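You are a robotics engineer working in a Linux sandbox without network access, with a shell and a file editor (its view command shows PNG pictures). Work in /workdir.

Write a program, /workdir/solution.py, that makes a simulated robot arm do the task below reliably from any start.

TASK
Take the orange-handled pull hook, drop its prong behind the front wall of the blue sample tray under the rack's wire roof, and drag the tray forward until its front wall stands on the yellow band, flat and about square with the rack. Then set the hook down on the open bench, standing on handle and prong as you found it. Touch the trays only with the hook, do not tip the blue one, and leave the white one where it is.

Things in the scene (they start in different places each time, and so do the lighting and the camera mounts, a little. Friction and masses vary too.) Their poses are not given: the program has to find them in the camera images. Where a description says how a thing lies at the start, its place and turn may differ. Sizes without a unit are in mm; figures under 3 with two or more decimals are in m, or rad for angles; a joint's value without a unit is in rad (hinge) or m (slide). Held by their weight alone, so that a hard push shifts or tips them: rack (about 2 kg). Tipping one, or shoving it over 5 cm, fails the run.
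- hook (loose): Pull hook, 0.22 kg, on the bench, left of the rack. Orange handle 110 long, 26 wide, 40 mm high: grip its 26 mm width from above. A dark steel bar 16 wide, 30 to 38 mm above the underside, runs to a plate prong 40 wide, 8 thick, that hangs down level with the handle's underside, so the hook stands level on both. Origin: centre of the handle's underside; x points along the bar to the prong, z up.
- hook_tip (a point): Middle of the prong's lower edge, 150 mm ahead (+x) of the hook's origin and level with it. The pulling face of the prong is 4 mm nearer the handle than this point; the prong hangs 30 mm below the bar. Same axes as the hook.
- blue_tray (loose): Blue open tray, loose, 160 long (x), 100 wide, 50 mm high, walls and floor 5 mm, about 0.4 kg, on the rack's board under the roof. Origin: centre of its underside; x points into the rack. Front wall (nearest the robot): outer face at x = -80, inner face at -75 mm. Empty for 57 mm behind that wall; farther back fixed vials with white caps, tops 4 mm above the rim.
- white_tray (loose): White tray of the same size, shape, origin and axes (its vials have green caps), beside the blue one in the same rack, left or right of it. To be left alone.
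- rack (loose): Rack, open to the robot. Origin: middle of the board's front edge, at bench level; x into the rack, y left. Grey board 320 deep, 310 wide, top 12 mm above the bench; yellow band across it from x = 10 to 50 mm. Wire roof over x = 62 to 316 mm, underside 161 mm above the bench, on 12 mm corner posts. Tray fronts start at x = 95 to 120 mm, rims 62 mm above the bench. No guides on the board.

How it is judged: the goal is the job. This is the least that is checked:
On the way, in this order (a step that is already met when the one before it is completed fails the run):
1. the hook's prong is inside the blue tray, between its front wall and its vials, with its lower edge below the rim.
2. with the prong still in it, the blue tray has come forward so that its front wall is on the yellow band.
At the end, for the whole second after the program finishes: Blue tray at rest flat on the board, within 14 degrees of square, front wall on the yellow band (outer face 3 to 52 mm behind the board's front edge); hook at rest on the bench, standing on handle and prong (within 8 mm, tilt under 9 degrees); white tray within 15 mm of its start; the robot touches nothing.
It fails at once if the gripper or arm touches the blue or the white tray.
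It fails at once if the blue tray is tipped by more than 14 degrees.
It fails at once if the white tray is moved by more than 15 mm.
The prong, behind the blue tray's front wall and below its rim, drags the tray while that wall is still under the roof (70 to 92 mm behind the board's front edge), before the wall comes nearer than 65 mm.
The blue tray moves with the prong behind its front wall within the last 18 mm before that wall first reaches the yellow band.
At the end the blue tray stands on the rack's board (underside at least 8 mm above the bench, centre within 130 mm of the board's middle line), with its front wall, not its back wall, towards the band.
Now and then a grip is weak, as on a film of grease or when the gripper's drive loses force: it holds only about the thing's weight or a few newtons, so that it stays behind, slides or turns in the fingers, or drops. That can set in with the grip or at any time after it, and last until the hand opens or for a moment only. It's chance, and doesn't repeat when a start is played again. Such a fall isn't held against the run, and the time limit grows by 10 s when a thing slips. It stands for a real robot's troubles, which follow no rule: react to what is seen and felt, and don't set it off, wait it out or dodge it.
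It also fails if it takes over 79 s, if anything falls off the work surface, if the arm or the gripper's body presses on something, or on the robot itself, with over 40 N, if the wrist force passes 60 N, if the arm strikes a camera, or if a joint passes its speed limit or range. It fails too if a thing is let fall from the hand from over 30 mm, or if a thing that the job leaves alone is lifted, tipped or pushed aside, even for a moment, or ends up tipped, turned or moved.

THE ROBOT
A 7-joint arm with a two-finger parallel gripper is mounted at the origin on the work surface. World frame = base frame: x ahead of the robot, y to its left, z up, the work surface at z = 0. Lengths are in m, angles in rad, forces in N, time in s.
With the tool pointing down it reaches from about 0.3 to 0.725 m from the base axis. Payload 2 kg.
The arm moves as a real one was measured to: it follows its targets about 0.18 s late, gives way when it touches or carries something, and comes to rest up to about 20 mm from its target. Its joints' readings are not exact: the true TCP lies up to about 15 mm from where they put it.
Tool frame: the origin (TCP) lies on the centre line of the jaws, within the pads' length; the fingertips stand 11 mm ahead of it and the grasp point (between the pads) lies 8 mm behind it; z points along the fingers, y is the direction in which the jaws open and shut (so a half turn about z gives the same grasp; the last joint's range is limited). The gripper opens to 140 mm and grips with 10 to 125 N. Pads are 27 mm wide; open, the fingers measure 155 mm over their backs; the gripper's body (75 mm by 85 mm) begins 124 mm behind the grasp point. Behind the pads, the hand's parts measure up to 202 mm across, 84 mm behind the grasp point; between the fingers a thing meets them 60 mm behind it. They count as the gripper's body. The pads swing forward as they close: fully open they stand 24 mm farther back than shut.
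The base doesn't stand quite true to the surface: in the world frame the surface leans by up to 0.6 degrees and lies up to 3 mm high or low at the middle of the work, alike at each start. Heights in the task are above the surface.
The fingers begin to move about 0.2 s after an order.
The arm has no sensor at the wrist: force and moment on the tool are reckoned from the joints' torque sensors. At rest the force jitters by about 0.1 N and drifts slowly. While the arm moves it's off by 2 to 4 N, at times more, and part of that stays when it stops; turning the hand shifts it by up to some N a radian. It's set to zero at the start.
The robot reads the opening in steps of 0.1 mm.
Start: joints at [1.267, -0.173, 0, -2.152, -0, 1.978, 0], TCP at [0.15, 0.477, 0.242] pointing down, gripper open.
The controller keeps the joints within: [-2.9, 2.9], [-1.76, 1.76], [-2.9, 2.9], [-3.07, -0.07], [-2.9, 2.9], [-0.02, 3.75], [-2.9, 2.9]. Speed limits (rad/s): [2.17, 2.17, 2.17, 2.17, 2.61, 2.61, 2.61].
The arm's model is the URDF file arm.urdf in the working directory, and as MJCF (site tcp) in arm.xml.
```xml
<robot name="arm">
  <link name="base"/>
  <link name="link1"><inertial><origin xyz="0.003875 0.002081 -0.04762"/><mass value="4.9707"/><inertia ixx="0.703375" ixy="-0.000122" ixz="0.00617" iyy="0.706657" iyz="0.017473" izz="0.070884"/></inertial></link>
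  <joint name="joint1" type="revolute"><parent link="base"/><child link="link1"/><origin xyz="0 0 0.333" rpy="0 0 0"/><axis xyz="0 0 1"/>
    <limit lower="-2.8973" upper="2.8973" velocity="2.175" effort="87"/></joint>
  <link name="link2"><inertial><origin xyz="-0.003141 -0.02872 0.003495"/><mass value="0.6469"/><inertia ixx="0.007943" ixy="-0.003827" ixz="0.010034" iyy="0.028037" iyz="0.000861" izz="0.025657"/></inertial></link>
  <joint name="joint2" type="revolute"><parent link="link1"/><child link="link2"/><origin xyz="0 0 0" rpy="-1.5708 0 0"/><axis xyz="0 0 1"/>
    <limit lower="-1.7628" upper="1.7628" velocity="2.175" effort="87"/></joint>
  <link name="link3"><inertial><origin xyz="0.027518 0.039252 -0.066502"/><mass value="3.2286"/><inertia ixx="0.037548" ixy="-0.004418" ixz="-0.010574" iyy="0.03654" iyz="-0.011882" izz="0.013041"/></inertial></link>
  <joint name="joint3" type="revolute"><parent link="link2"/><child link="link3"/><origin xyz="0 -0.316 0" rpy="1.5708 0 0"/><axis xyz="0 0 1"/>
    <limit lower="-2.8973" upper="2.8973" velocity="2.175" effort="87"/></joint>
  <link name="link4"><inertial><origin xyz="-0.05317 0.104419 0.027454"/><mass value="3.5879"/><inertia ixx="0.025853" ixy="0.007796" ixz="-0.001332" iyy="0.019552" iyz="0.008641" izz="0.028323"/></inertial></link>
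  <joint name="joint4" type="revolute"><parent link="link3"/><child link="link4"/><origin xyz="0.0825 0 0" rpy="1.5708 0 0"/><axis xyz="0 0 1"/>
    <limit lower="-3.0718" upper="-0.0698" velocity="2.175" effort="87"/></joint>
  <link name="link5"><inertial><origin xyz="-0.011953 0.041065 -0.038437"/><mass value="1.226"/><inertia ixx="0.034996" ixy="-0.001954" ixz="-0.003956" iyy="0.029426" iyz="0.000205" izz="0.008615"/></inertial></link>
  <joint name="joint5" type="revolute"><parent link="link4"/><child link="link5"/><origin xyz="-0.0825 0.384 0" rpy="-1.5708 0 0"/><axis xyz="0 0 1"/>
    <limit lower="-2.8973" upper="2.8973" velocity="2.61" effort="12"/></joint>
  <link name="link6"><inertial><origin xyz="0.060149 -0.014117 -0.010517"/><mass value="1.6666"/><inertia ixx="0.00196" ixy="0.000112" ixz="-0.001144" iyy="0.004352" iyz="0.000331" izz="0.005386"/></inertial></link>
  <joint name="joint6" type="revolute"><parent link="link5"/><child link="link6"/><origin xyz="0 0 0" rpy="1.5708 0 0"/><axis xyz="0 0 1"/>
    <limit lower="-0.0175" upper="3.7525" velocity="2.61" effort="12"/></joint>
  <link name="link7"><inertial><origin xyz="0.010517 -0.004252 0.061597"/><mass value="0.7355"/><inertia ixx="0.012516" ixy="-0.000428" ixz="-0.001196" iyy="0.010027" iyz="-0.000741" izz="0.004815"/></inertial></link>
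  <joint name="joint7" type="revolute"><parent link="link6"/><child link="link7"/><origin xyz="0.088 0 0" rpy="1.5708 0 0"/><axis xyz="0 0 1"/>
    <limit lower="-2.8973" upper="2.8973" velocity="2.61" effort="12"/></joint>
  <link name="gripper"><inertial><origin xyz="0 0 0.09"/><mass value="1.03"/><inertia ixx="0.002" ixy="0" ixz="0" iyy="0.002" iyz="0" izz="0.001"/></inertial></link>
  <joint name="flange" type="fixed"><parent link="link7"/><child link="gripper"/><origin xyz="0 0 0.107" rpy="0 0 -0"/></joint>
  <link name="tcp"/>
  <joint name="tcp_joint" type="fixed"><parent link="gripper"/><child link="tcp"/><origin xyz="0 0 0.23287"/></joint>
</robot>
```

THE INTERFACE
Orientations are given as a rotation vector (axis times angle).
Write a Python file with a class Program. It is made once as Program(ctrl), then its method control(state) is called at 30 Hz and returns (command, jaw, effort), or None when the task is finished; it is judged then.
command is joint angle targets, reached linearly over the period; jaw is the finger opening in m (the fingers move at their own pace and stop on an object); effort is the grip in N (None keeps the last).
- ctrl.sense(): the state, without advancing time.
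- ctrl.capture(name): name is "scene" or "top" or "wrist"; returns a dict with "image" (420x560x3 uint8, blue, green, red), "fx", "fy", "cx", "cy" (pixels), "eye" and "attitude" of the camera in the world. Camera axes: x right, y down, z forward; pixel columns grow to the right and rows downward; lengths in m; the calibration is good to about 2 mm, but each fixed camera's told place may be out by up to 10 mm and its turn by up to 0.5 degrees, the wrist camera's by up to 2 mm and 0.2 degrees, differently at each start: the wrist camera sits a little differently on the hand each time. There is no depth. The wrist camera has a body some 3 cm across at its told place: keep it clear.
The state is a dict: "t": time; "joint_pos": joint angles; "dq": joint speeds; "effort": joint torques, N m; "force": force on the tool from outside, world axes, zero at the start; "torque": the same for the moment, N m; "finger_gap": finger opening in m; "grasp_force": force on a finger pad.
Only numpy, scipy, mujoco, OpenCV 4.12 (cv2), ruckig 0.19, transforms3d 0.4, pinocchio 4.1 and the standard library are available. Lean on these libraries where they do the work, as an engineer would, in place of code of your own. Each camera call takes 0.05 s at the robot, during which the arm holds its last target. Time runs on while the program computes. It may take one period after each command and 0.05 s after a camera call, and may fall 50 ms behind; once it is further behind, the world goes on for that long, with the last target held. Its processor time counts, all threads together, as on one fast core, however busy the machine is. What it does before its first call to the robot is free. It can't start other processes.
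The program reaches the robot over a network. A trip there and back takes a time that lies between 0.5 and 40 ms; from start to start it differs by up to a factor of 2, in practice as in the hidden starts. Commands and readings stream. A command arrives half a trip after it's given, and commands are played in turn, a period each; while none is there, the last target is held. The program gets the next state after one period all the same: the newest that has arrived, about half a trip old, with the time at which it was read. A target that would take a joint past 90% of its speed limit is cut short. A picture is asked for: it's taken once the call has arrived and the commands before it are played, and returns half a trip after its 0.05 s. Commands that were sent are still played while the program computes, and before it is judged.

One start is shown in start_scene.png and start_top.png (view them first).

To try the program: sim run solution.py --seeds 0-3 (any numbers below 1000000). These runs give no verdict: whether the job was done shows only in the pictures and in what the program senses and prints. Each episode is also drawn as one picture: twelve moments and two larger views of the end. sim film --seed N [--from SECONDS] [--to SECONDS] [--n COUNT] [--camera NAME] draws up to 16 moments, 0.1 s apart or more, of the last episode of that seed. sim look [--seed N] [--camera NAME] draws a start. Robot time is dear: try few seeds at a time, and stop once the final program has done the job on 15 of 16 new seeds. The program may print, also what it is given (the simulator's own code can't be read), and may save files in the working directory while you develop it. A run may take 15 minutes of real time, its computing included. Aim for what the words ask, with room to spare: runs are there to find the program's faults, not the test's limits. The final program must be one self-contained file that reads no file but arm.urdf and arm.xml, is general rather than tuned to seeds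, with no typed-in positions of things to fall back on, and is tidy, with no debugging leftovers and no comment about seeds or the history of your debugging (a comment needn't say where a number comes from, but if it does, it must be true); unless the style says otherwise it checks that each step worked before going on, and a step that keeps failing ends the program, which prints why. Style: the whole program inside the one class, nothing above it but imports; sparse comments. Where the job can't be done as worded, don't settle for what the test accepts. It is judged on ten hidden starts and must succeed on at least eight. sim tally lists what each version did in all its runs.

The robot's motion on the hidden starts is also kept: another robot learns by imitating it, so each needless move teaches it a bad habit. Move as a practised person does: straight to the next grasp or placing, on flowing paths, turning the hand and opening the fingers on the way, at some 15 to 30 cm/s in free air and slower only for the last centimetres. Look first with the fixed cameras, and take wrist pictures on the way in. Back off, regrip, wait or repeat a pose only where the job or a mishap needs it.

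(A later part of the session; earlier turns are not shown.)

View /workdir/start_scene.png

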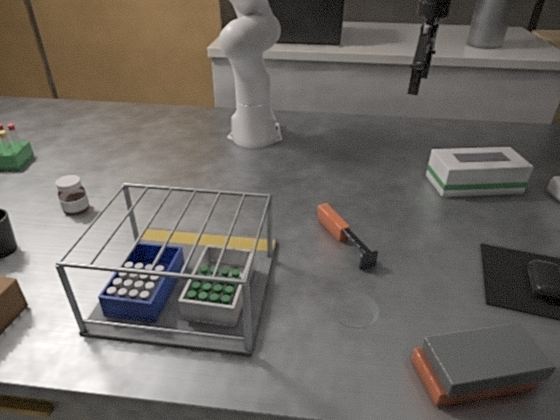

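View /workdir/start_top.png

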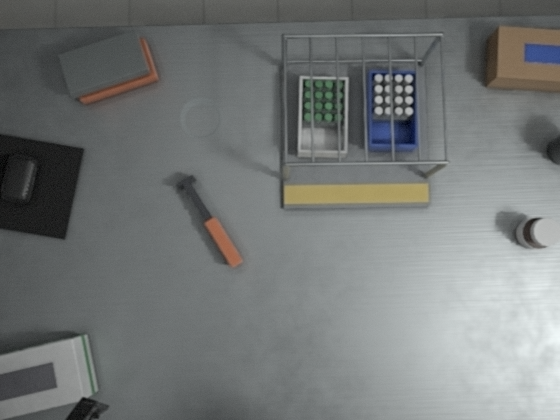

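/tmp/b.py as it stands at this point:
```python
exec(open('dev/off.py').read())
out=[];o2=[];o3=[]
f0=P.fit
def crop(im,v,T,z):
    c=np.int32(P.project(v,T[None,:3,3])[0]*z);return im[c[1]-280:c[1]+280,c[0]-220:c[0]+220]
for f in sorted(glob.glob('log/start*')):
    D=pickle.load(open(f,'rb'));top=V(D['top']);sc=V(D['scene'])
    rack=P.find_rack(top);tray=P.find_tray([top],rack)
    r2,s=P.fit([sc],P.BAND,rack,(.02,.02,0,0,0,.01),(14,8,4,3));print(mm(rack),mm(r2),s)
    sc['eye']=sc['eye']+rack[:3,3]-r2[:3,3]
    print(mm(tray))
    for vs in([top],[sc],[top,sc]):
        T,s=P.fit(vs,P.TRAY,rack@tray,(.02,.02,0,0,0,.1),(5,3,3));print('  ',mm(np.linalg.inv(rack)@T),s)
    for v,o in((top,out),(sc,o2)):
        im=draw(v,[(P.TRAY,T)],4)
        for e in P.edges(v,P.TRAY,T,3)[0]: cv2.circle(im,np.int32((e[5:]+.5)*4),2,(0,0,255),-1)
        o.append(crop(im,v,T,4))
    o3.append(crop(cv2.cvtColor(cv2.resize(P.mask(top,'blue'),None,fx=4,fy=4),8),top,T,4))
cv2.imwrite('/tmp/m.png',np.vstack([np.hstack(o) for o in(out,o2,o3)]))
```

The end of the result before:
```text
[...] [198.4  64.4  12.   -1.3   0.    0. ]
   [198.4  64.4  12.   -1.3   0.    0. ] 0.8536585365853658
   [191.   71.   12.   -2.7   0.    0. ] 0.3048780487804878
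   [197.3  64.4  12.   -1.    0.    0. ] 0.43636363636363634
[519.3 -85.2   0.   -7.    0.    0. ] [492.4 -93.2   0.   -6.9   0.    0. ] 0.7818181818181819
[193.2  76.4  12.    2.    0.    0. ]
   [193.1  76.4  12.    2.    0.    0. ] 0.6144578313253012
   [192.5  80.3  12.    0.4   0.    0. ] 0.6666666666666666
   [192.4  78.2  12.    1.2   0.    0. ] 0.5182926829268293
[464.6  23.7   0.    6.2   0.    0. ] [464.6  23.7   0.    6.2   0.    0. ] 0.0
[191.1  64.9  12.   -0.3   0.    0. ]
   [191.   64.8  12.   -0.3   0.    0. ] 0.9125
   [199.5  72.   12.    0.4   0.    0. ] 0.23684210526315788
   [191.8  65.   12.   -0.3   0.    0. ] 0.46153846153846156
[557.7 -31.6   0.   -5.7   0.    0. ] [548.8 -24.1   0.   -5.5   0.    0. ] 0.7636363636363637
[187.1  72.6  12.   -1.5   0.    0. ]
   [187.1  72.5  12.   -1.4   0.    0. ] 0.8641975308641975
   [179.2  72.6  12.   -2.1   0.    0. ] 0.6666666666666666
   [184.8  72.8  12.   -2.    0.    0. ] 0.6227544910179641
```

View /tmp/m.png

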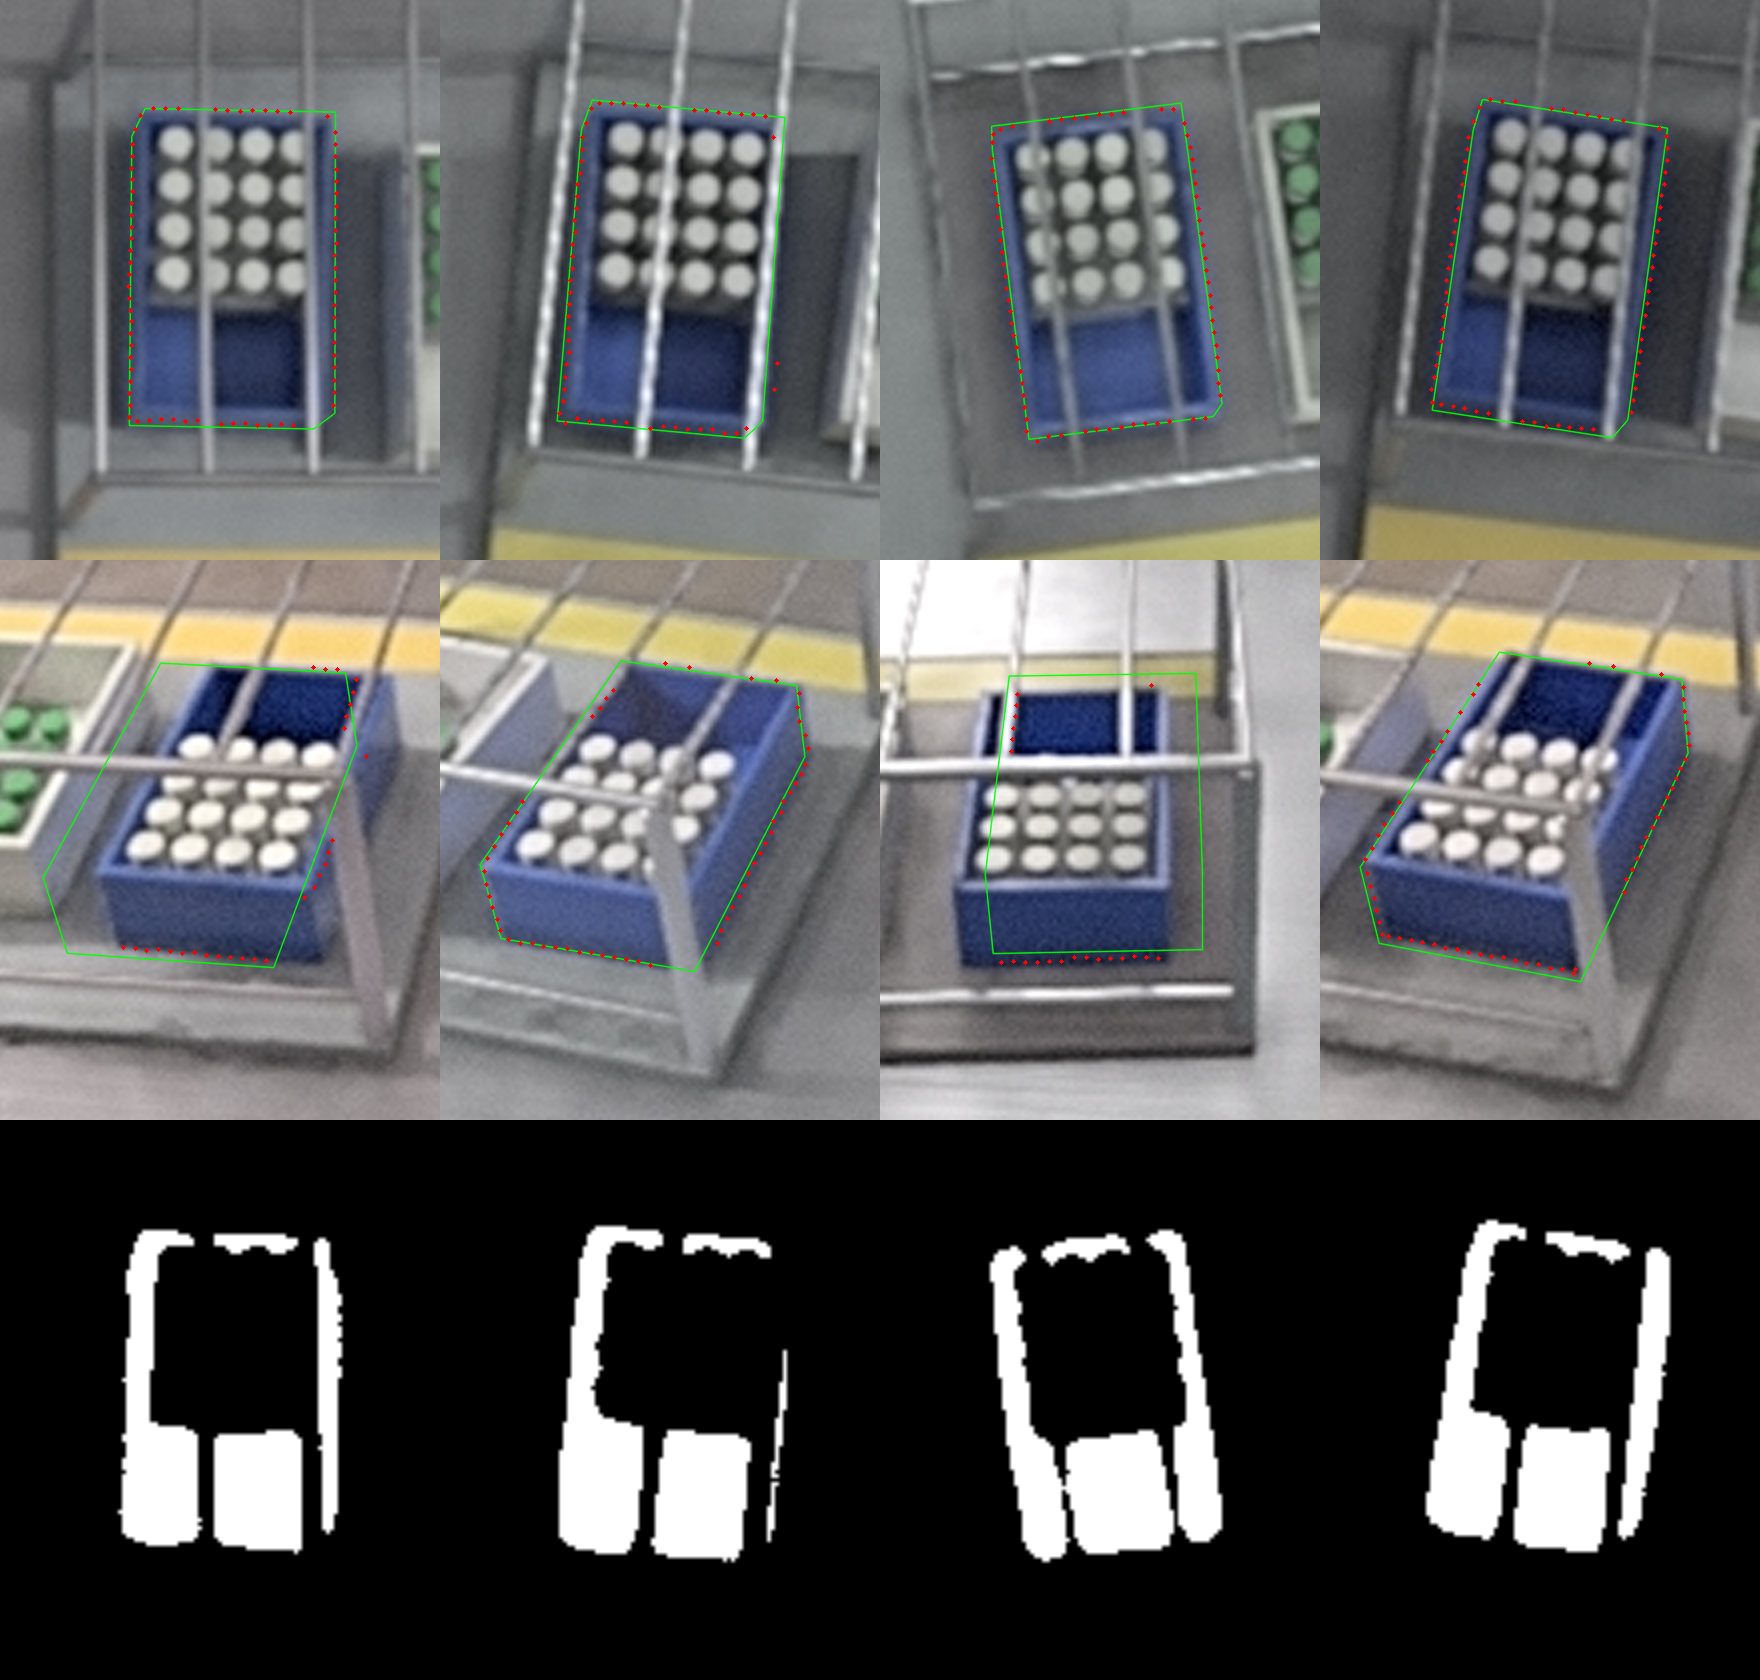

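```bash
cd /workdir; cat > dev/probe_body.py <<'E'

    def __init__(self, ctrl):
        self.ctrl = ctrl
        self.model = mujoco.MjModel.from_xml_path("arm.xml")
        self.data = mujoco.MjData(self.model)
        self.camera_shift = {n: np.zeros(3) for n in ("top", "scene", "wrist")}
        self.script = self.run()
        self.jaw, self.effort = .14, 70
        self.log=[];self.views=[]
    def control(self, state):
        self.state = state
        try: return next(self.script)
        except StopIteration:
            import pickle,time
            pickle.dump((self.log,self.views),open(f'log/probe_{time.time_ns()}.pkl','wb'))
    def fk(self, q):
        self.data.qpos[:] = q
        mujoco.mj_kinematics(self.model, self.data)
        T = np.eye(4)
        T[:3, :3] = self.data.site_xmat[0].reshape(3, 3) * [1, -1, -1]
        T[:3, 3] = self.data.site_xpos[0]
        return T
    def ik(self, T, q):
        J = np.zeros((6, 7))
        for _ in range(3):
            now = self.fk(q)
            mujoco.mj_comPos(self.model, self.data)
            mujoco.mj_jacSite(self.model, self.data, J[:3], J[3:], 0)
            err = np.r_[T[:3, 3] - now[:3, 3], cv2.Rodrigues(T[:3, :3] @ now[:3, :3].T)[0].ravel()]
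            rest = np.zeros(7); rest[2] = -.05 * q[2]
            q = q + rest + J.T @ np.linalg.solve(J @ J.T + 1e-5 * np.eye(6), err - J @ rest)
        return q
    def move(self, goal, T):
        self.moves.append((self.clock, T, np.array(goal) - self.goal)); self.goal = np.array(goal)
    def wait(self, T):
        for _ in range(round(T / self.DT)):
            self.clock += self.DT
            p = self.goal.copy()
            for t0, D, d in self.moves:
                s = min((self.clock - t0) / D, 1)
                p -= d * (1 - s**3 * (10 - 15 * s + 6 * s * s))
            self.q = self.ik(self.frame(p[:3], *p[3:]), self.q)
            self.hist.append(self.q)
            self.trim += self.ki * self.DT * (self.hist[-7] - self.state["joint_pos"])
            self.log.append(dict(self.state, ref=self.q, cmd=self.q + self.trim, p=p))
            yield self.q + self.trim, self.jaw, self.effort
    def snap(self, tag, names=("wrist",)):
        for n in names:
            v = self.look(n); self.views.append((tag, n, dict(v), self.state, self.ctrl.sense()))
        return v
    def run(self):
        np.set_printoptions(precision=4, suppress=True)
        self.q = self.state["joint_pos"].copy(); self.hist = [self.q] * 8; self.trim = np.zeros(7); self.ki = 0
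        self.goal = self.coords(self.fk(self.q)); self.moves = []; self.clock = 0
        top = self.snap('start', ("scene", "top"))
        rack = self.find_rack(top); tray = self.find_tray([top], rack); hook = self.find_hook(top)
        print(self.coords(rack), self.coords(tray), self.coords(hook))
        G = self.frame([.025, 0, .021])
        self.jaw = .08
        self.move(self.coords(hook @ G) + [0, 0, .09, 0, 0, 0], 1.8)
        yield from self.wait(1.2)
        self.snap('fly')
        yield from self.wait(.5)
        self.snap('fly2')
        yield from self.wait(1.0)
        self.ki = 2
        yield from self.wait(1.0)
        v = self.snap('above')
        hook, s = self.fit([v], self.HOOK, hook, (.02, .02, .01, .01, .01, .05), (24, 12, 5, 3)); print(self.coords(hook), s)
        g = self.coords(hook @ G); g[4:] = 0
        self.move(g + [0, 0, .04, 0, 0, 0], .7)
        yield from self.wait(1.0)
        v = self.snap('near')
        hook, s = self.fit([v], self.HOOK, hook, (.02, .02, .01, .01, .01, .05)); print(self.coords(hook), s)
        g = self.coords(hook @ G); g[4:] = 0
        self.move(g, .7)
        yield from self.wait(1.2)
        self.snap('at')
        self.jaw = 0
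        yield from self.wait(1.3)
        self.snap('grip', ("scene", "top", "wrist"))
        self.move(g + [0, 0, .03, 0, 0, 0], .6)
        yield from self.wait(1.4)
        self.snap('lift')
        pre = self.coords(rack @ self.frame([-.15, tray[1, 3], .085]) @ G)
        self.move(pre, 2.0)
        yield from self.wait(2.6)
        v = self.snap('pre', ("scene", "top", "wrist"))
        self.move(self.coords(rack @ self.frame([-.095, tray[1, 3], .085]) @ G), .7)
        yield from self.wait(1.2)
        v = self.snap('pre2', ("scene", "top", "wrist"))
        r, s = self.fit([v], self.BAND, rack, (.02, .02, .01, .01, .01, .05), (24, 12, 5, 3)); print(self.coords(r), s)
        if s < .4: return
        r = self.frame(r[:3, 3], self.coords(r)[3])
        x = tray[0, 3] - .075 + .028 - .15
        self.move(self.coords(r @ self.frame([x, tray[1, 3], .085]) @ G), .9)
        yield from self.wait(1.4)
        self.snap('over', ("scene", "top", "wrist"))
        self.move(self.coords(r @ self.frame([x, tray[1, 3], .044]) @ G), .7)
        yield from self.wait(1.2)
        self.snap('in', ("scene", "top", "wrist"))
        self.move(self.coords(r @ self.frame([.028 + .005 - .146, tray[1, 3], .044]) @ G), 1.6)
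        yield from self.wait(2.2)
        self.snap('pulled', ("scene", "top", "wrist"))
E
cat dev/head.py dev/probe_body.py dev/vision.py > dev/probe1.py; sim run dev/probe1.py --seeds 0-1
```

```text
seed 0: ran (20.32 s)
  peaks (forces smoothed over 0.04 s; joint_speed as a share of its limit): {'wrist_N': 5.89, 'joint_speed': 0.32}
  printed:
    [ 0.5194 -0.085   0.     -0.1206  0.      0.    ] [0.1932 0.0759 0.012  0.0345 0.     0.    ] [0.3486 0.3579 0.     0.6925 0.     0.    ]
    [ 0.3527  0.3561  0.0045  0.7222 -0.0268 -0.0039] 0.9712230215827338
    [ 0.352   0.3575  0.0011  0.7224 -0.046   0.0011] 0.934640522875817
    [ 0.5253 -0.0905  0.0104 -0.0886 -0.0024 -0.0027] 0.4857142857142857
seed 1: ran (20.43 s)
  peaks (forces smoothed over 0.04 s; joint_speed as a share of its limit): {'wrist_N': 5.24, 'joint_speed': 0.31}
  printed:
    [0.4647 0.0231 0.     0.1091 0.     0.    ] [ 0.1912  0.0656  0.012  -0.0049  0.      0.    ] [0.3613 0.3122 0.     0.3136 0.     0.    ]
    [ 0.3812  0.298   0.0036  0.3321 -0.0242 -0.0007] 0.8529411764705882
    [ 0.3794  0.2978  0.0012  0.3331 -0.0418  0.0073] 0.9155844155844156
    [ 0.482   0.0076  0.0116  0.1336 -0.0018 -0.0026] 0.4857142857142857
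seed 0 drawn, picture: /workdir/pics/film_6_0.png
seed 1 drawn, picture: /workdir/pics/film_6_1.png
2 run
```

```bash
cd /workdir; cat > /tmp/b.py <<'E'
exec(open('dev/off.py').read())
import mujoco
log,views=pickle.load(open(sorted(glob.glob('log/probe*'))[0],'rb'))
W=[cv2.putText(v['image'].copy(),t,(5,20),0,.7,(0,255,0),2) for t,n,v,_,_ in views if n=='wrist']
W+=[W[0]*0]*(12-len(W))
cv2.imwrite('/tmp/m.png',np.vstack([np.hstack(W[k:k+3]) for k in(0,3,6,9)]))
A=[[cv2.putText(v['image'].copy(),t,(5,20),0,.7,(0,255,0),2) for t,n,v,_,_ in views if n==c and t in('pre','in','pulled')] for c in('top','scene')]
cv2.imwrite('/tmp/t.png',np.vstack([np.hstack(a) for a in A]))
m=mujoco.MjModel.from_xml_path('arm.xml');d=mujoco.MjData(m)
def fk(q):
    d.qpos[:]=q;mujoco.mj_kinematics(m,d);return d.site_xpos[0].copy()*1000,d.site_xmat[0].reshape(3,3).copy()
for l in log[::5]: print('%.2f'%l['t'],np.round(l['p'][:3]*1000,1),np.round(fk(l['joint_pos'])[0]-l['p'][:3]*1000,1),np.round((l['cmd']-l['joint_pos'])*1000),np.round(l['force'],1),np.round(l['torque'],2),round(l['finger_gap']*1000,1),round(l['grasp_force']))
for t,n,v,a,b in views:
    if n=='wrist':
        for s in(a,b):
            p,R=fk(s['joint_pos']);print(t,s['t'],R.T@(v['eye']*1000-p))
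E
python /tmp/b.py; python -c "import matplotlib"
```

View /tmp/m.png

View /tmp/t.png

```text
0.00 [149.5 476.7 241.2] [-0.  0.  0.] [-0. -0. -0. -0. -0.  0.  0.] [0. 0. 0.] [-0.   -0.   -0.01] 140.1 0
0.30 [152.  475.5 239.7] [-2.5  1.2  1.4] [-3. -0. -2. -4. -0.  4.  1.] [-0.5 -1.2  0.4] [-0.19  0.08  0.07] 140.1 0
0.47 [162.7 470.5 233.3] [-13.2   5.6   7.1] [-17.  -1. -11. -20.  -2.  21.   7.] [-2.3 -0.8 -2. ] [-0.19  0.26  0.1 ] 113.5 0
0.63 [184.  460.4 220.6] [-29.7  10.9  16.1] [-42.   2. -20. -42.  -5.  54.  18.] [-1.1  0.6 -0. ] [0.1  0.14 0.  ] 80.1 0
0.80 [214.6 446.  202.3] [-43.9  17.   25.3] [-67.  12. -25. -56.  -8.  82.  29.] [-1.1  1.  -0.5] [ 0.14  0.1  -0.02] 80.0 0
0.97 [251.1 428.9 180.6] [-52.7  21.8  31. ] [-87.  31. -24. -52. -10.  96.  37.] [-0.8  1.4 -1.2] [ 0.22  0.03 -0.05] 80.0 0
1.13 [288.5 411.2 158.3] [-55.1  23.   32.5] [-98.  53. -17. -32.  -8.  98.  42.] [-0.7  1.4 -1.8] [ 0.16  0.03 -0.04] 80.0 0
1.30 [322.  395.5 138.3] [-50.7  20.1  29.8] [-97.  67.  -5.  -8.  -4.  88.  43.] [-0.5  0.8 -0.4] [ 0.14  0.08 -0.02] 80.0 0
1.53 [347.3 383.5 123.2] [-30.6   8.1  16.9] [-65.  50.  11.   9.   0.  57.  41.] [-1.1 -0.8 -1.4] [-0.13  0.21  0.1 ] 80.0 0
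1.70 [362.2 376.5 114.3] [-26.6   5.4  13. ] [-68.  47.  24.  17.   3.  44.  31.] [-0.8 -0.9 -0.5] [-0.17  0.13  0.07] 80.0 0
1.87 [367.5 374.  111.2] [-14.6  -2.9   4.9] [-57.  30.  40.  20.   3.  24.  25.] [ 0.6  1.3 -2.5] [ 0.15 -0.1  -0.06] 80.0 0
2.11 [367.8 373.9 111. ] [-3.4 -9.8 -2.5] [-35.   9.  42.  14.   2.  11.  21.] [ 0.7 -0.2 -3.1] [-0.13 -0.16 -0.01] 80.0 0
2.27 [367.8 373.9 111. ] [-3.7 -8.  -2.2] [-35.   7.  40.  12.   1.  10.  16.] [-1.9  0.1 -1.1] [-0.04  0.33  0.07] 80.0 0
2.44 [367.8 373.9 111. ] [-4.5 -6.6 -1.9] [-32.   7.  34.  11.   1.  10.  13.] [ 0.2 -0.3 -2.2] [-0.15 -0.09 -0.01] 80.0 0
2.61 [367.8 373.9 111. ] [-4.4 -6.6 -1.9] [-28.   7.  30.  11.   1.  10.  13.] [ 1.4 -0.7 -2.1] [-0.2  -0.23 -0.04] 80.0 0
2.77 [367.8 373.9 111. ] [-4.2 -6.8 -1.9] [-25.   7.  28.  11.   0.  10.  14.] [ 1.1 -0.8 -2.4] [-0.2  -0.23 -0.05] 80.0 0
2.94 [367.8 373.9 111. ] [-4.2 -6.8 -1.9] [-23.   7.  26.  11.   0.  10.  14.] [ 1.7 -0.7 -2. ] [-0.18 -0.32 -0.06] 80.0 0
3.11 [367.8 373.9 111. ] [-4.3 -6.7 -1.9] [-28.   9.  32.  14.   0.  14.  18.] [ 2.3 -0.4 -2.5] [-0.16 -0.46 -0.09] 80.0 0
3.27 [367.8 373.9 111. ] [-3.8 -5.7 -1.3] [-30.  12.  34.  17.   0.  16.  20.] [ 1.2 -0.6  0.1] [-0.08 -0.17 -0.03] 80.0 0
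3.44 [367.8 373.9 111. ] [-2.7 -3.8 -0.2] [-27.  14.  31.  17.   0.  16.  18.] [-0.7 -1.  -1.1] [-0.22  0.12  0.06] 80.0 0
3.61 [367.8 373.9 111. ] [-1.6 -2.1  0.3] [-24.  14.  27.  16.   0.  15.  17.] [-0.2 -0.7 -2.5] [-0.23  0.01  0.01] 80.0 0
3.77 [367.8 373.9 111. ] [-0.7 -1.   0.3] [-22.  13.  25.  15.   0.  14.  15.] [ 0.5 -1.1 -2.1] [-0.3 -0.1 -0. ] 80.0 0
3.94 [367.8 373.9 111. ] [-0.2 -0.4  0. ] [-20.  11.  23.  14.   0.  13.  15.] [-0.1 -0.8 -1.3] [-0.22  0.03  0.01] 80.0 0
4.17 [368.1 373.7 106.9] [-0.2  0.2  3.9] [-20.  16.  22.   9.   0.  22.  11.] [ 0.2  0.3 -0.9] [ 0.   -0.01 -0.  ] 80.0 0
4.34 [369.3 373.2  90.6] [-0.9  1.2 19.4] [-21.  42.  21.  -4.   0.  59.  -3.] [-0.7 -0.6 -2.4] [-0.24  0.08  0.03] 80.0 0
4.51 [370.6 372.5  72.7] [ 0.2  3.8 29.4] [-23.  58.  21. -17.   1.  84. -20.] [ 0.7 -1.6  1.1] [-0.28 -0.05  0.01] 80.0 0
4.67 [371.  372.3  66.3] [ 1.2  4.5 16.8] [-23.  36.  21. -16.   1.  62. -30.] [1.1 1.5 0.1] [ 0.24 -0.14 -0.08] 80.0 0
4.84 [371.  372.3  66.2] [ 0.9  2.5 -1.6] [-22.   0.  20. -13.   1.  30. -28.] [ 1.2 -0.7 -0.8] [-0.14 -0.16 -0.03] 80.0 0
5.01 [371.  372.3  66.2] [ 0.9  1.4 -7.4] [-21. -18.  20. -15.   1.  20. -24.] [-0.1 -0.4 -2.5] [-0.17  0.02  0.02] 80.0 0
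5.25 [370.9 372.4  62.3] [ 1.7  1.7 -3.3] [-20. -18.  20. -21.   1.  25. -18.] [-0.4 -2.   0. ] [-0.33  0.09  0.06] 80.0 0
5.42 [370.6 372.8  46.6] [ 2.4  1.7 12.4] [-19.   5.  20. -32.   0.  59. -16.] [ 0.1 -1.2 -0. ] [-0.23  0.03  0.03] 80.0 0
5.58 [370.2 373.2  29.4] [ 2.2  1.  25.8] [-18.  37.  20. -29.   0.  81. -14.] [ 0.3 -0.7 -0.3] [-0.18 -0.03 -0.  ] 80.0 0
5.75 [370.  373.3  23.3] [-0.  -0.8 18.7] [-18.  39.  19. -11.   0.  60. -13.] [1.4 0.7 0.4] [ 0.12 -0.18 -0.08] 80.0 0
5.92 [370.  373.3  23.2] [-2.  -2.2  3.3] [-17.  17.  18.   0.   0.  31. -13.] [ 1.1 -3.2 -1.5] [-0.59 -0.14  0.03] 80.0 0
6.08 [370.  373.3  23.2] [-2.5 -2.7 -3.9] [-16.   2.  17.   4.   0.  16. -13.] [ 0.8  1.6 -2.9] [ 0.16 -0.15 -0.07] 80.0 0
6.25 [370.  373.3  23.2] [-2.3 -2.5 -4.5] [-15.  -0.  16.   8.   0.  10. -12.] [ 1.6 -0.1 -2.3] [-0.13 -0.31 -0.08] 80.0 0
6.48 [370.  373.3  23.2] [-1.2 -1.4 -3.5] [-14.  -1.  16.   8.   0.   6. -12.] [ 1.2 -0.1 -0.2] [-0.03 -0.17 -0.05] 80.0 0
6.65 [370.  373.3  23.2] [-0.3 -0.4 -2.7] [-13.  -2.  15.   9.   0.   2. -12.] [ 0.8  0.1 -0.9] [-0.02 -0.12 -0.03] 70.1 0
6.82 [370.  373.3  23.2] [ 0.6  0.4 -1.9] [-12.  -3.  14.   8.   0.  -2. -11.] [-0.7  0.5 -1.8] [-0.01  0.15  0.03] 28.5 0
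6.98 [370.  373.3  23.2] [ 1.2  1.3 -1. ] [-12.  -3.  13.   7.   0.  -5. -11.] [-0.3  1.  -2.9] [ 0.11  0.09 -0.02] 23.9 70
7.15 [370.  373.3  23.2] [ 1.1  1.1 -1.5] [-11.  -5.  12.   8.   0.  -9. -11.] [-0.2  0.6 -2. ] [ 0.04  0.09 -0.01] 23.9 70
7.32 [370.  373.3  23.2] [ 1.1  1.1 -1.5] [-10.  -6.  12.   9.   0. -13. -10.] [ 0.3  0.6 -2.3] [ 0.02 -0.02 -0.01] 23.9 70
7.48 [370.  373.3  23.2] [ 1.   1.1 -1.5] [ -9.  -6.  11.  10.   0. -17. -10.] [ 0.4  0.6 -2.3] [-0.01 -0.01 -0.03] 23.9 70
7.65 [370.  373.3  23.2] [ 1.   1.1 -1.5] [ -8.  -7.  10.  11.   0. -21. -10.] [ 0.5  0.6 -2.3] [ 0.01 -0.05 -0.03] 23.9 70
8.03 [370.  373.3  27.3] [ 1.   1.1 -5.5] [ -7. -17.   9.  13.   0. -34.  -9.] [ 0.6  0.7 -2.3] [ 0.02 -0.05 -0.05] 23.9 70
8.19 [370.  373.3  41.3] [  1.1   1.1 -19.4] [ -6. -47.   8.  18.   0. -71.  -9.] [ 0.8  0.1 -3.5] [-0.04 -0.12 -0.03] 23.9 70
8.36 [370.  373.3  52.1] [  1.2   1.2 -25.6] [ -5. -70.   8.  13.   0. -84.  -8.] [ 1.3 -1.4 -4.3] [-0.32 -0.19 -0.04] 23.9 70
8.53 [370.  373.3  53.2] [  2.2   2.2 -12.5] [ -5. -58.   7.   0.   0. -57.  -8.] [ 0.7 -1.2 -4.1] [-0.32 -0.14  0.  ] 23.9 70
8.69 [370.  373.3  53.2] [2.4 2.4 0. ] [ -4. -36.   6.  -4.   0. -35.  -8.] [ 0.6 -0.5 -2.7] [-0.17 -0.1  -0.03] 23.9 70
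8.86 [370.  373.3  53.2] [2.2 2.2 4.5] [ -3. -26.   5.  -7.   0. -24.  -7.] [ 1.2  0.2 -2.4] [-0.01 -0.18 -0.04] 23.9 70
9.03 [370.  373.3  53.2] [1.7 1.7 4.4] [ -2. -25.   4. -10.   0. -19.  -7.] [-0.3 -1.4 -3.2] [-0.32  0.08  0.05] 23.9 70
9.19 [370.  373.3  53.2] [0.9 0.9 3.6] [ -1. -23.   3. -11.   0. -16.  -7.] [ 0.8 -1.7 -1.9] [-0.29 -0.09  0.01] 23.9 70
9.43 [370.1 372.9  53.3] [-0.6 -0.2  2.1] [ -1. -23.   2.  -9.   0. -12.  -6.] [ 0.2 -0.5 -3.5] [-0.14 -0.02  0.01] 23.9 70
9.60 [370.7 366.3  54.2] [-1.8  5.9  0.6] [ -5. -34.  -3. -23.   1.  -7.  -1.] [ 1.  -1.3 -3.2] [-0.27 -0.15 -0.  ] 23.9 70
9.77 [372.5 347.   57. ] [-4.4 23.6 -3.3] [-23. -70. -15. -62.   3.   2.  14.] [-0.2 -0.8 -2.4] [-0.19  0.04  0.03] 23.9 70
9.93 [375.7 313.3  61.8] [-6.2 45.7 -9.6] [ -52. -126.  -26. -117.    3.   11.   35.] [-0.9  0.3 -3.3] [-0.    0.13  0.05] 23.9 70
10.10 [380.  267.   68.5] [ -5.3  63.2 -13.9] [ -86. -177.  -33. -161.   -2.   17.   51.] [ 2.1  1.2 -0.6] [ 0.29 -0.31 -0.1 ] 23.9 70
10.27 [385.1 212.3  76.3] [ -3.9  73.2 -15.1] [-120. -205.  -33. -177.  -15.   14.   60.] [ 2.1 -1.3 -4.1] [-0.31 -0.37 -0.03] 23.9 70
10.43 [390.5 155.1  84.5] [ -4.5  75.6 -14.3] [-149. -200.  -26. -157.  -33.    0.   62.] [ 2.2 -1.6 -5.4] [-0.43 -0.38 -0.06] 23.9 70
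10.60 [395.4 101.6  92.2] [ -6.4  70.4 -13. ] [-162. -165.  -15. -108.  -44.  -22.   56.] [ 2.  -2.8 -2.7] [-0.53 -0.24 -0.07] 23.9 70
10.77 [399.6  57.5  98.5] [ -7.6  58.1 -11.3] [-155. -112.    1.  -49.  -36.  -47.   43.] [ 2.7 -2.2 -4. ] [-0.48 -0.37 -0.15] 23.9 70
10.93 [402.5  26.7 102.9] [-9.7 40.5 -8.2] [-130.  -61.   17.   -4.  -23.  -54.   31.] [ 1.8 -2.9 -5.1] [-0.63 -0.13 -0.12] 23.9 70
11.10 [404.   10.3 105.3] [-9.9 20.5 -3.9] [-98. -25.  38.  19. -12. -49.  22.] [ 1.9 -5.1 -3.6] [-0.93 -0.15 -0.17] 23.9 70
11.27 [404.4   5.5 106. ] [-10.1   2.1  -1.9] [-71.  -3.  63.  35.  -1. -47.  11.] [ 0.4 -3.9 -3.2] [-0.68  0.11 -0.1 ] 23.9 70
11.43 [404.4   5.4 106. ] [-9.  -7.1  0.9] [-51.  12.  66.  42.  12. -41.  -1.] [ 3.  -3.4 -4.2] [-0.65 -0.31 -0.2 ] 23.9 70
11.60 [404.4   5.4 106. ] [-6.7 -7.3  3.9] [-42.  25.  55.  44.  25. -35. -14.] [ 1.5 -3.  -1.8] [-0.46 -0.14 -0.14] 23.9 70
11.77 [404.4   5.4 106. ] [-4.2 -5.5  4.2] [-38.  28.  43.  42.  38. -32. -27.] [ 2.2 -3.8 -3.1] [-0.64 -0.24 -0.17] 23.9 70
11.93 [404.4   5.4 106. ] [-2.2 -3.3  2.4] [-35.  21.  33.  37.  42. -31. -40.] [ 4.4 -2.7 -2.9] [-0.42 -0.6  -0.23] 23.9 70
12.31 [409.4   4.8 106. ] [-4.9 -1.1 -0.5] [-26.  16.  22.  40.  33. -31. -38.] [ 1.3 -2.3 -3.1] [-0.38 -0.12 -0.1 ] 23.9 70
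12.47 [429.3   2.4 106. ] [-23.1   1.7  -0.1] [-30.  73.  20.  96.  34. -31. -45.] [ 2.7 -3.5 -2.6] [-0.57 -0.38 -0.22] 23.9 70
12.64 [451.1  -0.3 106. ] [-33.9   3.6   2.2] [-33. 118.  20. 140.  32. -35. -46.] [ 1.2 -2.6 -2.8] [-0.44 -0.1  -0.14] 23.9 70
12.81 [459.   -1.2 106. ] [-19.9   2.1   4.2] [-30.  96.  22. 112.  30. -38. -38.] [ 2.2 -2.7 -2.4] [-0.49 -0.24 -0.14] 23.9 70
12.97 [459.   -1.2 106. ] [-1.  -0.3  1.6] [-27.  41.  24.  57.  27. -36. -29.] [ 4.7 -4.5 -2.7] [-0.79 -0.66 -0.25] 23.9 70
13.14 [459.   -1.2 106. ] [ 6.1 -0.9 -3.4] [-24.  -1.  24.  24.  25. -36. -25.] [ 2.5 -4.5 -3.3] [-0.81 -0.31 -0.15] 23.9 70
13.31 [459.   -1.2 106. ] [ 6.4 -0.4 -5.3] [-24. -20.  23.  10.  25. -34. -24.] [ 0.7 -5.3 -3.3] [-0.96 -0.02 -0.11] 23.9 70
13.68 [461.5  -1.6 106.3] [ 3.5  0.7 -5.6] [-23. -25.  20.  10.  25. -34. -25.] [-0.2 -3.5 -2.7] [-0.62  0.13 -0.05] 23.9 70
13.85 [478.8  -4.5 108.2] [-13.7   3.4  -7.4] [-26.   9.  17.  59.  24. -46. -36.] [ 0.1 -2.9 -2.1] [-0.48  0.05 -0.06] 23.9 70
14.02 [509.3  -9.6 111.5] [-39.1   7.2  -6.2] [-30.  83.  14. 150.  24. -67. -51.] [ 1.8 -2.9 -5.9] [-0.64 -0.2  -0.18] 23.9 70
14.18 [538.2 -14.4 114.7] [-48.8   8.3   1.5] [-30. 143.  12. 206.  25. -77. -55.] [ 1.3 -4.6 -2.2] [-0.83 -0.12 -0.17] 23.9 70
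14.35 [552.  -16.6 116.3] [-32.    5.2   7.8] [-25. 131.  12. 173.  25. -66. -45.] [ 3.6 -1.6 -2.8] [-0.31 -0.46 -0.2 ] 23.9 70
14.52 [553.1 -16.8 116.4] [-6.   0.7  5.9] [-18.  68.  12.  91.  23. -46. -31.] [ 2.9 -3.6 -2.7] [-0.68 -0.35 -0.15] 23.9 70
14.68 [553.1 -16.8 116.4] [ 6.5 -1.4 -2.1] [-14.  13.  12.  36.  22. -38. -24.] [ 2.1 -2.  -4.7] [-0.46 -0.21 -0.08] 23.9 70
14.85 [553.1 -16.8 116.4] [ 8.6 -1.5 -6.7] [-14. -17.  12.  12.  22. -35. -22.] [ 3.  -3.8 -3.1] [-0.69 -0.4  -0.18] 23.9 70
15.23 [553.1 -16.8 116.1] [ 8.2 -1.4 -6.2] [-13. -29.  13.  -1.  21. -30. -20.] [ 2.3 -4.4 -1.9] [-0.73 -0.31 -0.16] 23.9 70
15.40 [553.1 -16.8 107.8] [ 8.2 -1.4  2.5] [-13. -29.  13. -20.  20.  -7. -18.] [ 1.8 -4.6 -3.1] [-0.84 -0.21 -0.14] 23.9 70
15.57 [553.1 -16.8  90.5] [ 7.4 -1.4 19.4] [-12. -13.  14. -46.  20.  38. -16.] [ 3.7 -4.9 -2.8] [-0.91 -0.54 -0.23] 23.9 70
15.73 [553.1 -16.8  77.5] [-0.  -0.9 25. ] [-12.   3.  14. -50.  19.  75. -15.] [ 3.8 -4.2 -2.3] [-0.77 -0.59 -0.25] 23.9 70
15.90 [553.1 -16.8  75.4] [-5.3 -0.4 13.5] [-12.   3.  14. -27.  18.  59. -13.] [ 1.9 -2.3 -3.2] [-0.44 -0.28 -0.14] 23.9 70
16.07 [553.1 -16.8  75.4] [-6.9 -0.1  2.2] [-11.  -5.  13. -10.  18.  38. -11.] [ 1.8 -2.6 -3.4] [-0.46 -0.25 -0.13] 23.9 70
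16.23 [553.1 -16.8  75.4] [-5.2 -0.1 -1.4] [-11.  -9.  13.  -5.  17.  27.  -9.] [ 1.8 -2.9 -1.2] [-0.44 -0.25 -0.11] 23.9 70
16.40 [553.1 -16.8  75.4] [-2.9 -0.1 -1.1] [-11.  -9.  13.  -4.  16.  22.  -7.] [ 0.4 -3.8 -3.1] [-0.69  0.01 -0.07] 23.9 70
16.77 [551.3 -16.7  75.4] [ 0.2 -0.2 -0.7] [-10. -13.  13.  -8.  16.  19.  -5.] [ 2.6 -2.3 -4.2] [-0.48 -0.31 -0.17] 23.9 70
16.94 [544.1 -16.   75.4] [ 7.5 -0.8 -0.7] [-10. -31.  13. -34.  15.  26.  -3.] [ 2.8 -2.9 -4.2] [-0.59 -0.39 -0.18] 23.9 70
17.11 [530.3 -14.8  75.4] [20.2 -1.7 -2.1] [ -8. -70.  13. -82.  14.  37.   1.] [ 3.1 -3.  -1.5] [-0.51 -0.42 -0.17] 23.9 70
17.27 [511.3 -13.1  75.4] [31.7 -2.7 -5.9] [  -6. -119.   13. -133.   13.   43.    5.] [ 5.5 -4.7 -3. ] [-0.85 -0.81 -0.3 ] 23.9 70
17.44 [490.3 -11.2  75.4] [36.3 -3.3 -7.4] [  -3. -152.   12. -163.   13.   45.   11.] [ 1.9 -5.8 -3.6] [-1.04 -0.19 -0.15] 23.9 70
17.61 [470.6  -9.5  75.4] [35.6 -3.7 -5.1] [   1. -159.   10. -166.   12.   37.   17.] [ 3.3 -2.6 -4. ] [-0.55 -0.62 -0.12] 23.9 70
17.77 [455.6  -8.2  75.4] [25.4 -3.5 -2.6] [   6. -139.    7. -141.   12.   32.   20.] [ 3.4 -2.4 -3.6] [-0.49 -0.61 -0.14] 23.9 70
17.94 [447.   -7.4  75.4] [10.5 -2.6 -1.3] [   8. -101.    5.  -95.   11.   25.   20.] [ 4.1 -3.5 -2.4] [-0.61 -0.75 -0.23] 23.9 70
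18.11 [444.4  -7.2  75.4] [-3.  -1.2 -0.5] [  8. -58.   3. -46.  11.  19.  17.] [ 3.1 -3.6 -3.8] [-0.69 -0.56 -0.21] 23.9 70
18.27 [444.3  -7.2  75.4] [-9.4 -0.2  0.4] [  9. -27.   1. -13.  10.  13.  15.] [ 3.3 -4.3 -4. ] [-0.82 -0.59 -0.21] 23.9 70
18.44 [444.3  -7.2  75.4] [-9.7  0.4  0.9] [ 10. -14.  -1.   0.   9.  11.  13.] [ 2.9 -5.8 -2.4] [-1.01 -0.35 -0.23] 23.9 70
18.61 [444.3  -7.2  75.4] [-9.6  0.7  0.9] [11. -3. -4. 12.  9.  9. 13.] [ 3.2 -5.5 -2.5] [-0.94 -0.45 -0.23] 23.9 70
18.77 [444.3  -7.2  75.4] [-9.3  0.9  1.2] [12.  8. -6. 23.  8.  6. 12.] [ 2.6 -4.  -3.8] [-0.74 -0.32 -0.2 ] 23.9 70
fly 1.3333 [ -83.9862   18.9039 -210.7821]
fly 1.4 [ -86.5607    6.1432 -219.3279]
fly2 1.9 [ -83.9995   17.3564 -211.7771]
fly2 1.975 [ -85.5597   12.8677 -214.8794]
above 3.975 [ -84.4991   15.6218 -212.929 ]
above 4.0417 [ -84.642    15.6667 -213.0146]
near 5.0417 [ -84.4783   15.7144 -212.9526]
near 5.1167 [ -84.6731   15.3814 -212.9494]
at 6.3167 [ -84.4875   15.6275 -212.9932]
at 6.3833 [ -84.7636   15.6462 -212.7855]
grip 7.6833 [ -84.5399   15.638  -212.953 ]
grip 7.8917 [ -84.5364   15.6345 -212.953 ]
lift 9.2917 [ -84.691    15.6407 -212.8218]
lift 9.3667 [ -84.2557   15.6132 -213.198 ]
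pre 11.9667 [ -82.3209   15.0969 -211.6231]
pre 12.175 [ -85.0504   15.5485 -213.2211]
pre2 13.375 [ -84.6769   15.301  -212.9509]
pre2 13.5833 [ -84.5268   15.6541 -212.9564]
over 14.9833 [ -84.5792   15.6344 -213.0581]
over 15.2 [ -84.522    15.6325 -212.855 ]
in 16.4 [ -84.1304   15.5377 -212.9622]
in 16.6083 [ -84.585    15.6478 -212.9519]
pulled 18.8083 [ -83.0382   15.3328 -213.9553]
pulled 19.0167 [ -85.0329   15.6936 -212.7621]
Traceback (most recent call last):
  File "<string>", line 1, in <module>
    import matplotlib
ModuleNotFoundError: No module named 'matplotlib'
```

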